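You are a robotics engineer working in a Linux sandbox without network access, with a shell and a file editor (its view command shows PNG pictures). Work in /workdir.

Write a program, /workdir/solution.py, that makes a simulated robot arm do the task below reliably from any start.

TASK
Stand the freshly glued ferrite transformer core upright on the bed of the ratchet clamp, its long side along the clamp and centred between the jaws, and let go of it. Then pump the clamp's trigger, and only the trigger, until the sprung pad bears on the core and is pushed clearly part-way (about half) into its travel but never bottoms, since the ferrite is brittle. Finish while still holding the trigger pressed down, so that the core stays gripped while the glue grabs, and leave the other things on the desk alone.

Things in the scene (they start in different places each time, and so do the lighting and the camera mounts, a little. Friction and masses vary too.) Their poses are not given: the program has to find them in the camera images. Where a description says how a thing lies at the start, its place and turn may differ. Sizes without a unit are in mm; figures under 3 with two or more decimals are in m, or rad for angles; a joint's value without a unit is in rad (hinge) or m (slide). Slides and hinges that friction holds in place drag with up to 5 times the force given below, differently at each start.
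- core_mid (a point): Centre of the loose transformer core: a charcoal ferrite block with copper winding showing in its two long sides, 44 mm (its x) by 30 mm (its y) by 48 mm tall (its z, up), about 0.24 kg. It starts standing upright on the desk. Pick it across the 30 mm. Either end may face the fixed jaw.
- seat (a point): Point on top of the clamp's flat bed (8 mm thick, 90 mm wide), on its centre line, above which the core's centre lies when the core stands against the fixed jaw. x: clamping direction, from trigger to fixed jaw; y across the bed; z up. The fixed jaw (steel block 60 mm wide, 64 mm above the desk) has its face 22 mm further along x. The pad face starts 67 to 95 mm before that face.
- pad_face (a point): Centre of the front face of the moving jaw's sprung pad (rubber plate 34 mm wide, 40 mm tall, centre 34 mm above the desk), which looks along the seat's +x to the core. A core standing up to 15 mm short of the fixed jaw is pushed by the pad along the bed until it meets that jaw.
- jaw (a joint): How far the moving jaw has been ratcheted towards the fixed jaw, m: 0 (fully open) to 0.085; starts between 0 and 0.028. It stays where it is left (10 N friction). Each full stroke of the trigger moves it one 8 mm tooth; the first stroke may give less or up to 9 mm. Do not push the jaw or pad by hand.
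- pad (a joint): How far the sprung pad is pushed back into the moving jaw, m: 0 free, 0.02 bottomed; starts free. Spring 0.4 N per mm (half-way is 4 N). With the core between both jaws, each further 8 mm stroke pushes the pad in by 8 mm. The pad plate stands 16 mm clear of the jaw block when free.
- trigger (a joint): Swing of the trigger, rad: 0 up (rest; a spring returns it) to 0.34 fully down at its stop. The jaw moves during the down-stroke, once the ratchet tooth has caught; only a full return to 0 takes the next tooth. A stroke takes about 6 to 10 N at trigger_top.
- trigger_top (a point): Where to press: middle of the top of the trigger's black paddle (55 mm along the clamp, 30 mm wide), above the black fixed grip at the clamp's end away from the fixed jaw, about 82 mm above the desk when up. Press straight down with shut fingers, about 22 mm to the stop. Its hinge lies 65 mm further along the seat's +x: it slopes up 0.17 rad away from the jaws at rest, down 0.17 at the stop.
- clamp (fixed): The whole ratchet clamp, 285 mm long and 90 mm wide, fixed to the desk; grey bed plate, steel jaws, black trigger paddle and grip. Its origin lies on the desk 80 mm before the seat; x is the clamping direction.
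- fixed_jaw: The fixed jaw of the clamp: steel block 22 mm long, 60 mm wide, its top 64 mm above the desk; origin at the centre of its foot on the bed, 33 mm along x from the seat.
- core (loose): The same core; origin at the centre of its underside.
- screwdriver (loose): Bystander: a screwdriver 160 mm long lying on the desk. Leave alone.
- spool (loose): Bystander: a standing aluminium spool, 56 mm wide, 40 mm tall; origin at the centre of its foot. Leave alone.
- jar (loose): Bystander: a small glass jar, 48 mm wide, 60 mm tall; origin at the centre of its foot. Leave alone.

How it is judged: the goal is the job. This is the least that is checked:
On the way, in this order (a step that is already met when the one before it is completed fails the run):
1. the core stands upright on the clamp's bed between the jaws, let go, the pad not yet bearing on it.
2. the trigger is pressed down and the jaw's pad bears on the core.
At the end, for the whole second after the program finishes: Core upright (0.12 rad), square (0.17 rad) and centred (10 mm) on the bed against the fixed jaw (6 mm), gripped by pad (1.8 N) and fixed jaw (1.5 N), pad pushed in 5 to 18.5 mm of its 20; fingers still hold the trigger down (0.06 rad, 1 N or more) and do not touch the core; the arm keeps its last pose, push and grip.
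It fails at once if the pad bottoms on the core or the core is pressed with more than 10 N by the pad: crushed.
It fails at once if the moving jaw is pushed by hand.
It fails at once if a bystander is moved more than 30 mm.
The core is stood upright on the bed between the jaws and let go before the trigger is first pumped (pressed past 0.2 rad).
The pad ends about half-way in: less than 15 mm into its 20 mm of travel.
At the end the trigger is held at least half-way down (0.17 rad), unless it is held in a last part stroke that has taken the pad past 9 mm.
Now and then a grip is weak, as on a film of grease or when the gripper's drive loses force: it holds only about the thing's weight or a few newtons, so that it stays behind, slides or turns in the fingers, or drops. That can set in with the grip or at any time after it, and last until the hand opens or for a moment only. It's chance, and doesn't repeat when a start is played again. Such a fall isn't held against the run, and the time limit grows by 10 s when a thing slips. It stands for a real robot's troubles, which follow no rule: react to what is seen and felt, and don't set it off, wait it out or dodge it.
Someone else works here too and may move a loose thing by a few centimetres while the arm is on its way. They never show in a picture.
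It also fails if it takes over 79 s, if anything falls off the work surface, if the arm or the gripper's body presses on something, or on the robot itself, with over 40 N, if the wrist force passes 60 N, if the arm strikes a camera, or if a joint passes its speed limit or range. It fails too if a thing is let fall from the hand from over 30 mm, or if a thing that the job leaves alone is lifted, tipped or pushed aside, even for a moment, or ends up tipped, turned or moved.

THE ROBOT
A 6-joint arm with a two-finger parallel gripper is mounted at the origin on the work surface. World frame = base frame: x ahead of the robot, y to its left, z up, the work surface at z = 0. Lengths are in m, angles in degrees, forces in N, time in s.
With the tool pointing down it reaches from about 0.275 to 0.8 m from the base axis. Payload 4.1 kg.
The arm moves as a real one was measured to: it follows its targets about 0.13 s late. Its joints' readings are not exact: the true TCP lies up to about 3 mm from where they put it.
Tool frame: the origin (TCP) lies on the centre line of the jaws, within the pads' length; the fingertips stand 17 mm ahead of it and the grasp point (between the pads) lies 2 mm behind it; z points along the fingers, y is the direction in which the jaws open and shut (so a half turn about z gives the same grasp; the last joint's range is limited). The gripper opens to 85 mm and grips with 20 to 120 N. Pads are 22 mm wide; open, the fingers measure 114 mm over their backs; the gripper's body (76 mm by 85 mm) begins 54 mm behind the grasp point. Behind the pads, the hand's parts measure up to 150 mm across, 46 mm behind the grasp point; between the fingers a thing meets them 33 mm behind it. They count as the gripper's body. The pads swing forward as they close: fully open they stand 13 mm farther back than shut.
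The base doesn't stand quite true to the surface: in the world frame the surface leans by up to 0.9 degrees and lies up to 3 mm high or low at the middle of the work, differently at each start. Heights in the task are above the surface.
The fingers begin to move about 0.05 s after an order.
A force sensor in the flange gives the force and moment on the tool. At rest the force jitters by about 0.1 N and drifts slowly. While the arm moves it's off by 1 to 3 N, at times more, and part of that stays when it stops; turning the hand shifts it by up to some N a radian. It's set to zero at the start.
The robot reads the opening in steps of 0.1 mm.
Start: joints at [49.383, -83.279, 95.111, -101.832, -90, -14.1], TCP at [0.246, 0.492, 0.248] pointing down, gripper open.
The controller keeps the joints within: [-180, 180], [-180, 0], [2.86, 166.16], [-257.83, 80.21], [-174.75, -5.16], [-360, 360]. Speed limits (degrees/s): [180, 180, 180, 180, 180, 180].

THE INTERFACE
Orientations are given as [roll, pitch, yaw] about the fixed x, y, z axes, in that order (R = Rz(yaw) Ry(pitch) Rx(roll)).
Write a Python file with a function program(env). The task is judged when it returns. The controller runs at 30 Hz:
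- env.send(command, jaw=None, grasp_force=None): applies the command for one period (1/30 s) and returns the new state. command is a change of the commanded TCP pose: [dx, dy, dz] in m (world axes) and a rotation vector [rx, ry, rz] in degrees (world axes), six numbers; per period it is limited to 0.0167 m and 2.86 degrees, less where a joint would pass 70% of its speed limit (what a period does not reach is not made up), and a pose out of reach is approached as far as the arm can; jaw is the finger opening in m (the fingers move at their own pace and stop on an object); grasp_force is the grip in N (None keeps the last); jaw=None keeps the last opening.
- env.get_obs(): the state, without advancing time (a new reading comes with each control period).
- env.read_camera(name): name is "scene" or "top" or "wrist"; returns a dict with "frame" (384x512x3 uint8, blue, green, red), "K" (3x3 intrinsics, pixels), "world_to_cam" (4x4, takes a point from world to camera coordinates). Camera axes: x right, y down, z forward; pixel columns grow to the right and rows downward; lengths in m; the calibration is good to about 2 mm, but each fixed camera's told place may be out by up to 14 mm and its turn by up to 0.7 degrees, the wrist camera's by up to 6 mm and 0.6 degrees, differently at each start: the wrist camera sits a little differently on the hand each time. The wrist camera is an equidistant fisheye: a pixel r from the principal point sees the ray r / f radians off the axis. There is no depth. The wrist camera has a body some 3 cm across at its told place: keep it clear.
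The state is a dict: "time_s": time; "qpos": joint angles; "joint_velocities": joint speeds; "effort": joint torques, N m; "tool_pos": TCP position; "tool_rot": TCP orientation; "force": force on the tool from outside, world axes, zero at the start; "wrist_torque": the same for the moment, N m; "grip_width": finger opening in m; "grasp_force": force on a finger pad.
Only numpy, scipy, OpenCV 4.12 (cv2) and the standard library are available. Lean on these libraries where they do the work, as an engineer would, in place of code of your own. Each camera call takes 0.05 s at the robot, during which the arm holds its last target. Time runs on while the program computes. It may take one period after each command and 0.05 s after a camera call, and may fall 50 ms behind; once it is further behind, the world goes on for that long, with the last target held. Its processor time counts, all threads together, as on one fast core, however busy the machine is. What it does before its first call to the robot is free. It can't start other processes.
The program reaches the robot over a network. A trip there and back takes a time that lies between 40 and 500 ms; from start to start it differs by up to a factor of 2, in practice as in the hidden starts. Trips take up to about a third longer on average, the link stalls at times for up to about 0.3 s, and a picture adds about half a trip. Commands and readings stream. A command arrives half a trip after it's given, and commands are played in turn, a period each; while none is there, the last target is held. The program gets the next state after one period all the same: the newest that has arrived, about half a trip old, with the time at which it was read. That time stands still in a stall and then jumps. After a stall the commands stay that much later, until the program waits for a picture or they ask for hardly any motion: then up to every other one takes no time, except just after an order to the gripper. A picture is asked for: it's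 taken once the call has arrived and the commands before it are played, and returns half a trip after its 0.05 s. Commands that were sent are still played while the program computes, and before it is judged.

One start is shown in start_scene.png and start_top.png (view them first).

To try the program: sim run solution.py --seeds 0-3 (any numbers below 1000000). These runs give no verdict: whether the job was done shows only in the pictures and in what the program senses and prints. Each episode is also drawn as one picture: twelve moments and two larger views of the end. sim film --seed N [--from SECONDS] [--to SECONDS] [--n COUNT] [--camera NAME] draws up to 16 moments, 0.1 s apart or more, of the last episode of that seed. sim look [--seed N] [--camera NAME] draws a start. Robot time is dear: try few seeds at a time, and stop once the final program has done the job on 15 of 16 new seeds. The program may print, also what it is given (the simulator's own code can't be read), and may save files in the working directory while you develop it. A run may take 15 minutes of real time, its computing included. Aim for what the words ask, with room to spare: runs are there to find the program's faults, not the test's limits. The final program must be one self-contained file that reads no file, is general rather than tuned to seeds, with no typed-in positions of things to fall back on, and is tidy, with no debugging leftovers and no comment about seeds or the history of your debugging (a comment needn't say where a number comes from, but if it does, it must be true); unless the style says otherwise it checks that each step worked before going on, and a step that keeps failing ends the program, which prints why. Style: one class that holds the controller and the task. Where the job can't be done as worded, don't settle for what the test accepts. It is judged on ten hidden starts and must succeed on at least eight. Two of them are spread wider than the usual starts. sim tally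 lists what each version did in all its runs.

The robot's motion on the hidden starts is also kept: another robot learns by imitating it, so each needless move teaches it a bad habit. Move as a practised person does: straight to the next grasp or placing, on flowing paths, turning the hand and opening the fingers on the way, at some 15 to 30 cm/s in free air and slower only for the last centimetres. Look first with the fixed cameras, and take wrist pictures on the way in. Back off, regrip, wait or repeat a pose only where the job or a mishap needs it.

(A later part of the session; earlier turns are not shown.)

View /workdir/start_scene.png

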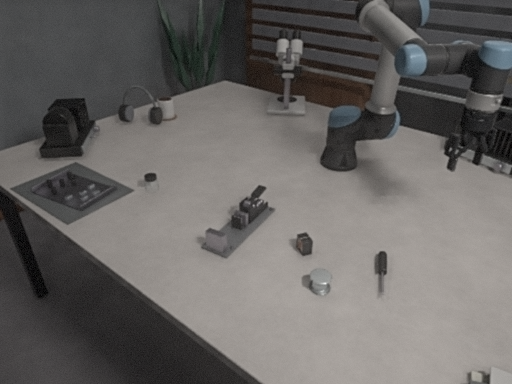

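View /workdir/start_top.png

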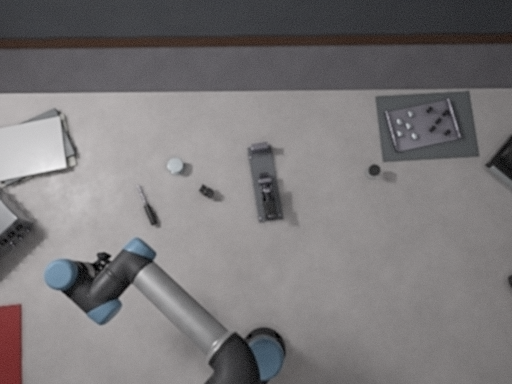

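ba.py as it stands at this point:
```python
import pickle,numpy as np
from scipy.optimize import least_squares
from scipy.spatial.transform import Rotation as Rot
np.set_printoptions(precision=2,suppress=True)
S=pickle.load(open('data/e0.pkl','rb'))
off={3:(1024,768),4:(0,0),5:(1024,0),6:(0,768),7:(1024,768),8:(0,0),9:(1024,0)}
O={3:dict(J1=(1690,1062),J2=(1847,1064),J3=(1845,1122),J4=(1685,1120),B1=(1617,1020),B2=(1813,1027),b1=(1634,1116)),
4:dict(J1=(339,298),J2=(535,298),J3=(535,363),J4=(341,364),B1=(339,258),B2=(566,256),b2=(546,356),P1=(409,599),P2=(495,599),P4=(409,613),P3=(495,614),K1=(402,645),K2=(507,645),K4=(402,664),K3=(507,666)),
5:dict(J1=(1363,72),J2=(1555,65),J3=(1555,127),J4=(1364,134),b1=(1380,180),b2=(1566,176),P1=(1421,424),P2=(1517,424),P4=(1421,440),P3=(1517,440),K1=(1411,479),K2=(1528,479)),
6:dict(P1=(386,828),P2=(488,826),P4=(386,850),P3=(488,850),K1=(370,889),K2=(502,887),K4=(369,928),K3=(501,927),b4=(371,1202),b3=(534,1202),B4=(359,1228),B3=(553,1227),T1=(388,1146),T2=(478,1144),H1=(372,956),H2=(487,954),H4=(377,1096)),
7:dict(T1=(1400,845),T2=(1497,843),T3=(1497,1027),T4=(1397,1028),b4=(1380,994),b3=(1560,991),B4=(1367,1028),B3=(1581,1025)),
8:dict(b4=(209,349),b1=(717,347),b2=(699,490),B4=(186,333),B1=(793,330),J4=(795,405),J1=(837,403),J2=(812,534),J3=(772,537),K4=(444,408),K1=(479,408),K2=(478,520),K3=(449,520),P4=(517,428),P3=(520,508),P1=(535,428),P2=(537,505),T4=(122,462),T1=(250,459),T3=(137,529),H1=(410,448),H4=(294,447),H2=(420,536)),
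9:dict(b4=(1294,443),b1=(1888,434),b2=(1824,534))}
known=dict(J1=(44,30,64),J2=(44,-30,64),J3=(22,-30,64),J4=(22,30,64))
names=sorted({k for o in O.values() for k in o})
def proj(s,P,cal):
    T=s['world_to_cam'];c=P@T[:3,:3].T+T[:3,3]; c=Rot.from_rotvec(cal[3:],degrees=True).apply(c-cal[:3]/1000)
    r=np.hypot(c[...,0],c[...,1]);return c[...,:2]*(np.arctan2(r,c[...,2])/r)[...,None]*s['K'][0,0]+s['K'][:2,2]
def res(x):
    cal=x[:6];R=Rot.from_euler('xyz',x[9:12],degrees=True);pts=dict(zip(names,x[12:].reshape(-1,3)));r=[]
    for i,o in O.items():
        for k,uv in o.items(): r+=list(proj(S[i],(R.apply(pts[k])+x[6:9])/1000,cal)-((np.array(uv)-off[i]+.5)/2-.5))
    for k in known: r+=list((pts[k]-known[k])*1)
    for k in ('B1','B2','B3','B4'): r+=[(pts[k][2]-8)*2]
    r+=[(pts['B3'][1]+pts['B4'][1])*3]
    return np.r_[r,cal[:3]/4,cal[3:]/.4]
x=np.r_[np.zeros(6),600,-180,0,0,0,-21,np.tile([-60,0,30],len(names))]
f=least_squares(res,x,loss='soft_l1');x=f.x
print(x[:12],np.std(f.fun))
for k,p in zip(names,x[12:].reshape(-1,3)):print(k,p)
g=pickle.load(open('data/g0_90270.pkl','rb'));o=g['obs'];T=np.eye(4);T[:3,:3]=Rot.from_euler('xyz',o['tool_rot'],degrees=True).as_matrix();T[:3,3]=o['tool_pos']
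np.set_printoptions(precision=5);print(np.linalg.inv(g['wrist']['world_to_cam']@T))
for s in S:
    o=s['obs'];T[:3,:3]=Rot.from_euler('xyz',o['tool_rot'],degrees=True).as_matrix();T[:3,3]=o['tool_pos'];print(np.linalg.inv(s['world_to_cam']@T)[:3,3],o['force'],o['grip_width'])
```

```bash
cd /workdir; cat > vis.py <<'E'
import itertools
from types import SimpleNamespace

import cv2
import numpy as np
from scipy.optimize import least_squares
from scipy.spatial.transform import Rotation

cv2.setNumThreads(1)

# Boxes are (low corner, high corner, shade); shade is +1 for a part darker than
# what lies behind it, -1 for a lighter one and 0 where that is not known.
# The core's frame is at its centre; the clamp's is on the desk under the seat.
CORE_SIZE = np.array([44., 30., 48.])
CORE = [(-CORE_SIZE / 2, CORE_SIZE / 2, 1)]
BED_TOP = 8.
BED = ((-235, -45, 0), (50, 45, BED_TOP), 1)
FIXED_JAW = ((22.5, -29.5, BED_TOP), (43.5, 29.5, 64), 0)
CHEEKS = [((-158.5, 15, BED_TOP), (-115.5, 19, 74), 1), ((-158.5, -19, BED_TOP), (-115.5, -15, 74), 1)]
GRIP = ((-230, -20, BED_TOP), (-158.5, 20, 34), 1)
PADDLE = ((-227, -14.5, 74), (-173, 14.5, 82), 1)
FRAME = [BED, FIXED_JAW] + CHEEKS
JAW_AT_CORE = 51.


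def moving_jaw(jaw):
    """Jaw block and pad plate at a jaw travel; the plate stops at a seated core."""
    pad = min(jaw, JAW_AT_CORE)
    return [((jaw - 107, -21.5, BED_TOP), (jaw - 94.5, 21.5, 56), 0), ((pad - 80, -17, 14), (pad - 73, 17, 54), 0)]


def pose(x=0., y=0., z=0., yaw=0., pitch=0., roll=0.):
    T = np.eye(4)
    T[:3, :3] = Rotation.from_euler('xyz', [roll, pitch, yaw], degrees=True).as_matrix()
    T[:3, 3] = x, y, z
    return T


def apply(T, points):
    return np.asarray(points, float) @ T[:3, :3].T + T[:3, 3]


def yaw_of(T):
    return np.degrees(np.arctan2(T[1, 0], T[0, 0]))


def wrap(angle, period=360.):
    return (angle + period / 2) % period - period / 2


def tip_reach(opening):
    """How far the fingertips stand ahead of the TCP: the pads swing on an arc."""
    return np.sqrt(57 ** 2 - (opening / 2 - 6) ** 2) - 39.7


def finger_pads(opening):
    tip, inner = tip_reach(opening), opening / 2
    return [((-11, inner, tip - 37), (11, inner + 7, tip), 1), ((-11, -inner - 7, tip - 37), (11, -inner, tip), 1)]


def project(view, points):
    c = apply(view.to_cam, points)
    if view.fisheye:
        r = np.hypot(c[..., 0], c[..., 1]) + 1e-9
        scale = np.arctan2(r, c[..., 2]) / r
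    else:
        scale = 1 / c[..., 2]
    return c[..., :2] * (scale * view.K[0, 0])[..., None] + view.K[:2, 2]


def sample(image, pixels):
    """Bilinear image values at pixels of any shape; zero outside the picture."""
    grid = np.float32(pixels).reshape(-1, pixels.shape[-2], 2)
    return cv2.remap(image, grid, None, cv2.INTER_LINEAR).reshape(pixels.shape[:-1] + image.shape[2:])


def hand_mask(view, opening):
    """1 where a wrist picture shows the scene, 0 where it shows the hand."""
    tip, inner = tip_reach(opening), opening / 2
    mask = np.ones(view.grey.shape, np.float32)
    for side in (1, -1):
        for corners in ([(11, inner, tip), (11, inner + 8, tip), (11, inner, tip - 38), (11, inner + 16, tip - 38), (8, inner + 15, tip - 6)],
                        [(20, inner, tip - 40), (20, inner + 12, tip - 36), (14, inner + 34, tip - 42), (20, 6, -70), (14, 76, -58), (20, 70, -90)],
                        [(38, 0, -64), (38, 44, -70), (38, 0, -110), (38, 44, -110)]):
            points = np.array([(s * x, side * y, z) for x, y, z in corners for s in (1, -1)])
            hull = cv2.convexHull(np.int32(np.round(project(view, apply(view.tool, points)))))
            cv2.fillConvexPoly(mask, hull, 0)
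    return cv2.erode(mask, np.ones((5, 5)))


def make_view(shot, fisheye):
    """A picture with its camera model and the evidence maps that the searches use."""
    frame = np.float32(shot['frame'])
    to_cam = np.array(shot['world_to_cam'], float)
    to_cam[:3, 3] *= 1000
    grey = frame.mean(axis=2)
    smooth = cv2.GaussianBlur(frame, (0, 0), 1.2)
    small = cv2.resize(grey, None, fx=1 / 8, fy=1 / 8, interpolation=cv2.INTER_AREA)
    desk = cv2.blur(cv2.morphologyEx(small, cv2.MORPH_CLOSE, np.ones((21, 21) if fisheye else (7, 7))), (5, 5))
    light = grey / (cv2.resize(desk, grey.shape[::-1]) + 1)
    red = (smooth[..., 2] - smooth[..., :2].mean(axis=2)) / (smooth.mean(axis=2) + 15)
    log = np.log(grey + 25)
    ridge = cv2.morphologyEx(cv2.GaussianBlur(log, (0, 0), .7), cv2.MORPH_TOPHAT, np.ones((7, 7)))
    return SimpleNamespace(to_cam=to_cam, K=np.array(shot['K']), fisheye=fisheye, grey=grey, light=light,
                           log=cv2.GaussianBlur(log, (0, 0), .7), mask=np.ones_like(grey), slopes={},
                           dark=np.clip((.62 - cv2.blur(light, (3, 3))) / .2, -1, 1),
                           copper=np.clip((red - .1) / .15, 0, 1), ridge=np.clip((ridge - .15) / .25, 0, 1))


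def eye_in(view, T):
    return np.linalg.inv(view.to_cam @ T)[:3, 3]


def visible_edges(view, T, boxes, step, others=()):
    """Points along the boxes' edges that the camera sees, with their normals in the picture."""
    eye = eye_in(view, T)
    rows = []
    for index, (lo, hi, shade) in enumerate(boxes):
        bounds = np.array([lo, hi], float)
        facing = [eye < bounds[0], eye > bounds[1]]
        for axis, i, j in itertools.product(range(3), (0, 1), (0, 1)):
            a, b = (axis + 1) % 3, (axis + 2) % 3
            if not (facing[i][a] or facing[j][b]):
                continue
            count = int((hi[axis] - lo[axis]) / step) + 1
            row = np.zeros((count, 11))
            row[:, axis] = lo[axis] + (hi[axis] - lo[axis]) * (np.arange(count) + .5) / count
            row[:, a], row[:, b], row[:, 3 + axis] = bounds[i, a], bounds[j, b], 1
            row[:, 6 + a], row[:, 6 + b] = i - .5, j - .5
            row[:, 9:] = shade * (facing[i][a] != facing[j][b]), index
            rows.append(row)
    rows = np.vstack(rows)
    for lo, hi, _ in list(boxes) + list(others):
        ray = eye - rows[:, :3] + 1e-9
        near, far = (np.add(lo, .3) - rows[:, :3]) / ray, (np.subtract(hi, .3) - rows[:, :3]) / ray
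        enter, leave = np.minimum(near, far).max(axis=1), np.maximum(near, far).min(axis=1)
        rows = rows[(enter > leave) | (leave < 0)]
    points = rows[:, :3]
    pixels, along, outward = (project(view, apply(T, points + d)) for d in (0, rows[:, 3:6], rows[:, 6:9]))
    normals = (along - pixels)[:, ::-1] * (1, -1)
    normals /= np.linalg.norm(normals, axis=1, keepdims=True) + 1e-9
    normals *= np.where(((outward - pixels) * normals).sum(axis=1) < 0, -1, 1)[:, None]
    return SimpleNamespace(points=points, pixels=pixels, normals=normals, shade=rows[:, 9], box=np.int32(rows[:, 10]))


def edge_support(view, edges, pixels, blur):
    """0..1 for each edge point: how clearly the picture has an edge there, the right way round."""
    if blur not in view.slopes:
        log = cv2.GaussianBlur(view.log, (0, 0), blur)
        slope = np.dstack([cv2.Sobel(log, -1, 1, 0), cv2.Sobel(log, -1, 0, 1)]) * (blur / 8)
        view.slopes[blur] = slope / (np.linalg.norm(slope, axis=2, keepdims=True) + .04) * view.mask[..., None]
    slope = sample(view.slopes[blur], pixels)
    across = slope[..., 0] * np.float32(edges.normals[:, 0]) + slope[..., 1] * np.float32(edges.normals[:, 1])
    return np.where(edges.shade == 0, across * across, across * np.abs(across) * np.float32(edges.shade))


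def fit_edges(view, model, spread, reaches, step=4., others=()):
    """Fit a box model to the picture's edges.

    model(p) gives (frame, boxes) for parameters p, which start at 0 and are expected within spread;
    each pass looks for edges up to one of the reaches, in pixels, from the model's.
    Returns p and the share of the visible edge points that were found where the model puts them.
    """
    spread = np.array(spread, float)
    p, share = np.zeros(len(spread)), 0.
    for reach in reaches:
        T, boxes = model(p)
        edges = visible_edges(view, T, boxes, step, others)
        offsets = np.arange(-reach - 1, reach + 1.1, .5)
        across = edges.pixels[:, None] + offsets[:, None] * edges.normals[:, None]
        side = edges.normals[:, None, ::-1] * (1, -1)
        profile = sum(sample(view.log, across + k * side) for k in (-1.5, 0, 1.5)) / 3
        slope = (profile[:, 4:] - profile[:, :-4]) / 2
        slope = np.where(edges.shade[:, None] == 0, np.abs(slope), slope * edges.shade[:, None])
        offsets = offsets[2:-2]
        peaks = (slope >= np.roll(slope, 1, 1)) & (slope >= np.roll(slope, -1, 1)) & (np.abs(offsets) < reach)
        best = np.argmax(peaks * np.sqrt(np.clip(slope, 0, None)) * np.exp(-(offsets / reach) ** 2), axis=1)
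        rows = np.arange(len(best))
        seen = sample(view.mask, across).min(axis=1) > .5
        strength = (slope * peaks)[rows, best] * seen
        weight = np.clip((strength - .015) / .05, 0, 1)
        if (weight > 0).sum() < 8:
            return p, 0.
        corners = np.array([box[0] for box in boxes], float)

        def distances(q):
            frame, moved = model(q)
            shift = np.array([box[0] for box in moved]) - corners
            pixels = project(view, apply(frame, edges.points + shift[edges.box]))
            return ((pixels - edges.pixels) * edges.normals).sum(axis=1) - offsets[best]

        now = distances(p)
        slopes = np.column_stack([(distances(p + d) - now) / .01 for d in np.diag(spread) * .01])
        scale, start = max(reach / 4, .8), p / spread
        fit = least_squares(lambda q: np.r_[weight * (now + slopes @ (q - start)) / scale, q], start,
                            jac=lambda q: np.vstack([slopes * weight[:, None] / scale, np.eye(len(q))]),
                            loss='cauchy', max_nfev=12)
        p = fit.x * spread
        share = ((np.abs(distances(p)) < 1.5) & (weight > .2)).sum() / seen.sum()
    return p, share


def grid(radius, step):
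    line = np.arange(-np.ceil(radius / step), np.ceil(radius / step) + 1) * step
    return np.array([(x, y, 0) for x in line for y in line if np.hypot(x, y) <= radius + step / 2])


def pixel_size(view, point):
    return np.linalg.norm(apply(view.to_cam, point)) / view.K[0, 0]


def core_score(view, T, shifts, blur):
    """How well the core at T, moved by each shift, explains the picture: outline, shade, copper and glue line."""
    def mean(image, points):
        return sample(image * view.mask, project(view, apply(T, points) + shifts[:, None])).mean(axis=1)

    edges = visible_edges(view, T, CORE, 12.)
    outline = edges.shade != 0
    edges = SimpleNamespace(**{name: value[outline] for name, value in vars(edges).items()})
    score = edge_support(view, edges, project(view, apply(T, edges.points) + shifts[:, None]), blur).mean(axis=1)
    score += .3 * mean(view.dark, list(itertools.product((-17, 17), (-11, 11), (-19, 19))))
    eye = eye_in(view, T)
    if abs(eye[1]) - 15 > .2 * np.linalg.norm(eye):
        score += .4 * mean(view.copper, list(itertools.product((-6, 6), [np.sign(eye[1]) * 14], (-7, 0, 7))))
    if abs(eye[2]) - 24 > .2 * np.linalg.norm(eye):
        line = [(0, y, np.sign(eye[2]) * 24) for y in (-10, -5, 0, 5, 10)]
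        score += .4 * mean(cv2.dilate(view.ridge, np.ones((2 * int(blur) + 1,) * 2)), line)
    return score


def search_core(view, centre, radius, rest=np.eye(4)):
    """Best (score, frame) for the core within radius of centre; rest is how it lies, before its yaw."""
    best = (-1., pose(*centre) @ rest)
    size = pixel_size(view, centre)
    for reach, step, turns in ((radius, 5., np.arange(0, 180, 15)), (5., 1.7, (-8, -4, 0, 4, 8))):
        shifts, T0 = grid(reach, step), best[1]
        best = (-1., T0)
        for turn in turns:
            T = pose(yaw=turn) @ T0
            T[:3, 3] = T0[:3, 3]
            scores = core_score(view, T, shifts, max(round(.5 * step / size), 1))
            T[:3, 3] += shifts[scores.argmax()]
            best = max(best, (scores.max(), T), key=lambda item: item[0])
    return best


def fit_core(view, T0, spread, others=()):
    """Refine the core's frame; spread is for x, y, z, yaw, pitch and roll in its own frame."""
    glue = ((-.8, -15, 23.3), (.8, 15, 24.05), -1)
    p, share = fit_edges(view, lambda p: (T0 @ pose(*p), CORE + [glue]), spread, (5, 3, 2.5), 3., others)
    return T0 @ pose(*p), share


def search_clamp(view, T0, radius, turns, step):
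    """Best frame for the clamp's fixed parts near T0."""
    shifts, best = grid(radius, step), (-1., T0)
    blur = max(round(.45 * step / pixel_size(view, T0[:3, 3])), 1)
    for turn in turns:
        T = T0 @ pose(yaw=turn)
        edges = visible_edges(view, T, FRAME, 12., [GRIP, PADDLE])
        pixels = project(view, apply(T, edges.points) + shifts[:, None])
        scores = edge_support(view, edges, pixels, blur).sum(axis=1)
        T[:3, 3] += shifts[scores.argmax()]
        best = max(best, (scores.max(), T), key=lambda item: item[0])
    return best[1]


def survey(view):
    """From the top picture: the clamp's frame, its match, and the dark things that may be the core."""
    cell = 5.
    xs, ys = np.arange(50, 1000, cell), np.arange(-700, 700, cell)
    plane = np.dstack(np.meshgrid(xs, ys, indexing='ij') + (np.full((len(xs), len(ys)), 20.),))
    light = np.clip(sample(cv2.blur(view.light, (2, 2)), project(view, plane)), .25, 1)
    u, v = np.meshgrid(*[np.arange(-34, 35) * cell] * 2, indexing='ij')
    best = (-1., None)
    for yaw in range(0, 360, 6):
        c, s = np.cos(np.radians(yaw)), np.sin(np.radians(yaw))
        x, y = c * u + s * v - 92.5, np.abs(c * v - s * u)
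        look = np.where((np.abs(x + 92.5) < 142.5) & (y < 45), np.where((x < -90) & (y < 22), .3, .6), 1.)
        match = cv2.matchTemplate(light, np.float32(look), cv2.TM_CCOEFF_NORMED)
        _, score, _, (j, i) = cv2.minMaxLoc(match)
        if score > best[0]:
            best = score, pose(xs[i + 34], ys[j + 34], 0, yaw) @ pose(92.5)
    clamp = search_clamp(view, best[1], 12, np.arange(-4, 4.1, 1), 2.)
    local = apply(np.linalg.inv(clamp), plane)
    reach = np.hypot(plane[..., 0], plane[..., 1])
    free = ((np.abs(local[..., 0] + 92.5) > 155) | (np.abs(local[..., 1]) > 55)) & (reach > 250) & (reach < 850)
    count, labels = cv2.connectedComponents(np.uint8((light < .6) & free))
    things = []
    for label in range(1, count):
        cells = plane[labels == label]
        if 500 < len(cells) * cell ** 2 < 7000:
            length = 3.5 * np.sqrt(np.linalg.eigvalsh(np.cov(cells[:, :2].T))[-1])
            things.append((cells.mean(axis=0), length))
    return clamp, best[0], things


def calibrate_mount(view, opening):
    """The correction to the wrist camera's told pose that puts the finger pads where they are seen."""
    tip, inner = tip_reach(opening), opening / 2
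    links = [((-21, -90, -90), (21, 90, tip - 30), 0)]
    links += [((-12, y0, tip - 40), (12, y1, tip - 2), 0) for y0, y1 in ((inner + 2, 90), (-90, -inner - 2))]
    pads = finger_pads(opening)
    edges = visible_edges(view, view.tool, pads, 2., links)
    shifts = grid(8, .7)
    moved = project(view, apply(view.tool, edges.points + shifts[:, None]))
    start = view.tool @ pose(*shifts[edge_support(view, edges, moved, 2).mean(axis=1).argmax()])
    p, share = fit_edges(view, lambda p: (start @ pose(*p), pads), (3, 3, 3, .3, .1, .1), (6, 3, 2.5), 1.5, links)
    return view.to_cam @ start @ pose(*p) @ np.linalg.inv(view.to_cam @ view.tool), share
E
cat > tv.py <<'E'
from vis import *
import pickle,time
np.set_printoptions(precision=2,suppress=True,linewidth=200)
def toolT(o): return pose(*o['tool_pos']*1000,*o['tool_rot'][::-1])
def draw(im,view,T,boxes,col=(0,255,0),others=(),k=2,step=3):
    e=visible_edges(view,T,boxes,step,others)
    for p in e.pixels: cv2.circle(im,tuple(int(round(a)) for a in (p+.5)*k-.5),1,col,-1)
def big(f,k=2): return cv2.resize((255*(f/255.)**.7).astype('uint8'),None,fx=k,fy=k,interpolation=cv2.INTER_CUBIC)
def mont(ims,n,fn):
    ims=list(ims)
    while len(ims)%n: ims.append(ims[0]*0)
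    cv2.imwrite(fn,np.vstack([np.hstack(ims[i:i+n]) for i in range(0,len(ims),n)]))
if __name__=='__main__':
    g=pickle.load(open('data/g0_90270.pkl','rb'))
    ims=[];A=[];tops=[]
    for s in range(24):
        w=dict(g['wrist'],frame=cv2.imread(f'pics/look_{11+s}.png')); t=dict(g['top'],frame=cv2.imread(f'pics/look_{s+1 if s<8 else s+27}.png'))
        t0=time.process_time();v=make_view(w,True);v.tool=toolT(g['obs'])
        M,sh=calibrate_mount(v,85.4); old=v.to_cam; v.to_cam=M@v.to_cam
        d=np.linalg.inv(v.to_cam@v.tool)[:3,3]-np.linalg.inv(old@v.tool)[:3,3];A.append(d)
        v.mask=hand_mask(v,85.4);t1=time.process_time()
        tv=make_view(t,False);C,m,th=survey(tv);t2=time.process_time()
        r=[search_core(v,(*c[:2],24),60+l/2) for c,l in th];t3=time.process_time()
        rt=[search_core(tv,(*c[:2],24),l/2)[0] for c,l in th]
        print(s,d,round(sh,2),'clamp',C[:2,3],round(yaw_of(C),1),round(m,2),np.array([l for c,l in th]),np.array([a[0] for a in r]),np.array(rt),np.array([t1-t0,t2-t1,t3-t2]))
        im=big(w['frame']);im[cv2.resize(v.mask,None,fx=2,fy=2)<.5,0]+=50
        draw(im,v,v.tool,finger_pads(85.4));T=max(r,key=lambda a:a[0])[1];T,sh=fit_core(v,T,(5,5,2,5,.3,.3));draw(im,v,T,CORE,step=6)
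        ims.append(im[280:,512:])
        im=big(t['frame']);draw(im,tv,C,FRAME,step=15)
        for c,l in th: cv2.circle(im,tuple(np.int32(project(tv,c)*2)),18,(0,0,255),1)
        tops.append(im[200:550,250:850])
        if s==0: cv2.imwrite('c.png',ims[0])
    print(np.mean(A,0),np.std(A,0));mont(ims[:12],4,'a.png');mont(tops,4,'b.png');mont(ims[12:],4,'c.png')
E
OMP_NUM_THREADS=1 python3 tv.py
```

View /workdir/a.png

View /workdir/b.png

```text
0 [ 4.11 -3.36  3.19] 0.81 clamp [ 600.5  -182.62] -22.0 0.88 [77.99 61.03 37.2 ] [0.49 1.52 0.38] [0.65 0.99 0.45] [0.11 0.22 0.45]
1 [3.63 4.53 3.  ] 0.73 clamp [663.97  96.58] 20.0 0.84 [90.32 54.8  39.62] [0.29 1.5  0.  ] [0.52 0.73 0.49] [0.11 0.21 0.49]
2 [ 5.13 -0.45  2.52] 0.77 clamp [ 689.97 -112.58] -19.0 0.9 [81.85 69.77 39.84 44.29] [1.73 1.73 0.46 0.  ] [0.66 1.04 0.51 0.28] [0.09 0.21 0.65]
3 [ 1.49 -0.12  3.29] 0.72 clamp [ 627.99 -157.33] 3.0 0.87 [64.77 80.92 38.05] [0.58 0.44 0.13] [0.82 0.69 0.42] [0.07 0.21 0.48]
4 [-0.74 -1.31 -0.63] 0.68 clamp [ 638.97 -177.58] -16.0 0.87 [76.68 66.61 37.52] [1.36 1.36 0.58] [0.66 0.71 0.43] [0.09 0.22 0.35]
5 [-4.72 -1.07  2.88] 0.82 clamp [ 646.99 -108.67] -7.0 0.89 [82.74 37.83 75.36 40.25] [0.27 0.   1.46 0.  ] [0.52 0.42 1.09 0.39] [0.05 0.15 0.39]
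6 [ 1.69 -2.13  5.66] 0.9 clamp [613.99 -38.67] -4.0 0.91 [36.1  76.48 48.49] [0.   1.57 1.57] [0.4  0.6  0.64] [0.08 0.21 0.47]
7 [1.89 1.81 2.41] 0.74 clamp [640.97 -70.58] -18.0 0.9 [72.4  38.48 80.6 ] [1.63 0.03 0.8 ] [0.84 0.45 0.7 ] [0.09 0.23 0.49]
8 [0.93 1.97 6.49] 0.81 clamp [663.48 -61.77] 12.0 0.9 [37.26 51.3 ] [0.   1.63] [0.42 1.02] [0.07 0.17 0.22]
9 [ 2.13 -2.6   1.92] 0.76 clamp [637.48 -71.77] 11.0 0.89 [38.4  66.8  35.93] [0.01 1.65 1.44] [0.45 0.97 0.37] [0.07 0.21 0.35]
10 [3.84 4.48 1.34] 0.8 clamp [ 580.48 -294.23] -14.0 0.84 [40.72 81.45 37.83] [1.73 0.52 0.11] [0.68 0.5  0.45] [0.1  0.23 0.48]
11 [ 4.19 -1.37  3.56] 0.79 clamp [ 637.97 -101.58] -21.0 0.89 [71.01 77.35 37.69] [1.26 0.54 0.02] [0.97 0.53 0.45] [0.08 0.24 0.51]
12 [-0.14  0.13  4.55] 0.74 clamp [669.48 -65.23] -16.0 0.87 [ 94.29  38.76 100.59  67.98  30.24] [0.   0.01 0.41 1.79 0.2 ] [0.07 0.47 0.54 0.75 0.36] [0.08 0.22 0.91]
13 [ 2.13 -3.39  2.91] 0.76 clamp [685.99 -42.67] -10.0 0.89 [65.57 88.47 37.53] [1.65 1.66 0.41] [0.59 0.48 0.38] [0.08 0.22 0.53]
14 [ 1.89 -0.51  6.4 ] 0.75 clamp [584.97 -91.42] 16.0 0.91 [83.24 40.14 63.83 39.77] [0.26 0.   1.23 0.5 ] [0.58 0.49 0.88 0.35] [0.08 0.22 0.64]
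15 [1.09 5.21 4.41] 0.72 clamp [599.97 -72.58] -19.0 0.86 [83.83 45.67 37.4 ] [0.36 1.5  0.01] [0.43 0.57 0.35] [0.09 0.19 0.34]
16 [5.49 0.54 3.56] 0.74 clamp [ 589.48 -260.23] -12.0 0.89 [66.02 37.63 65.91 41.48] [0.28 0.18 1.3  0.19] [0.54 0.45 0.9  0.36] [0.06 0.16 0.52]
17 [-1.73  0.26  4.23] 0.86 clamp [ 615.99 -149.67] -7.0 0.91 [43.15 74.08 36.14] [1.54 0.46 0.05] [0.56 0.55 0.37] [0.07 0.17 0.35]
18 [ 5.25 -1.56  5.15] 0.76 clamp [ 664.97 -109.58] -19.0 0.88 [88.89 63.96 38.9  37.43] [0.32 1.71 0.14 0.  ] [0.67 0.74 0.44 0.39] [0.08 0.22 0.66]
19 [0.83 3.45 5.49] 0.85 clamp [660.97 -22.58] -20.0 0.9 [54.28 38.1  87.87] [1.22 0.02 0.52] [0.64 0.47 0.39] [0.08 0.23 0.52]
20 [2.07 0.04 2.42] 0.67 clamp [659.5 -57. ] 1.0 0.9 [73.52 78.   33.58 43.9 ] [1.64 0.38 0.22 0.16] [0.82 0.62 0.28 0.34] [0.08 0.22 0.67]
21 [-1.85  0.76  5.85] 0.77 clamp [667.97 -84.58] -20.0 0.9 [83.4  38.57 53.47] [0.54 0.01 1.78] [0.45 0.47 0.5 ] [0.08 0.19 0.42]
22 [ 2.02 -0.11  2.8 ] 0.83 clamp [ 673.99 -137.33] 8.0 0.9 [112.26  38.9   45.86  40.31] [0.   0.18 1.38 0.47] [0.54 0.5  0.78 0.28] [0.09 0.21 0.55]
23 [ 3.31 -1.08  5.43] 0.88 clamp [ 641.97 -185.58] -17.0 0.89 [81.63 70.19 40.23] [1.69 1.69 0.01] [0.65 0.82 0.52] [0.07 0.17 0.37]
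[1.83 0.17 3.7 ] [2.4  2.33 1.69]
```

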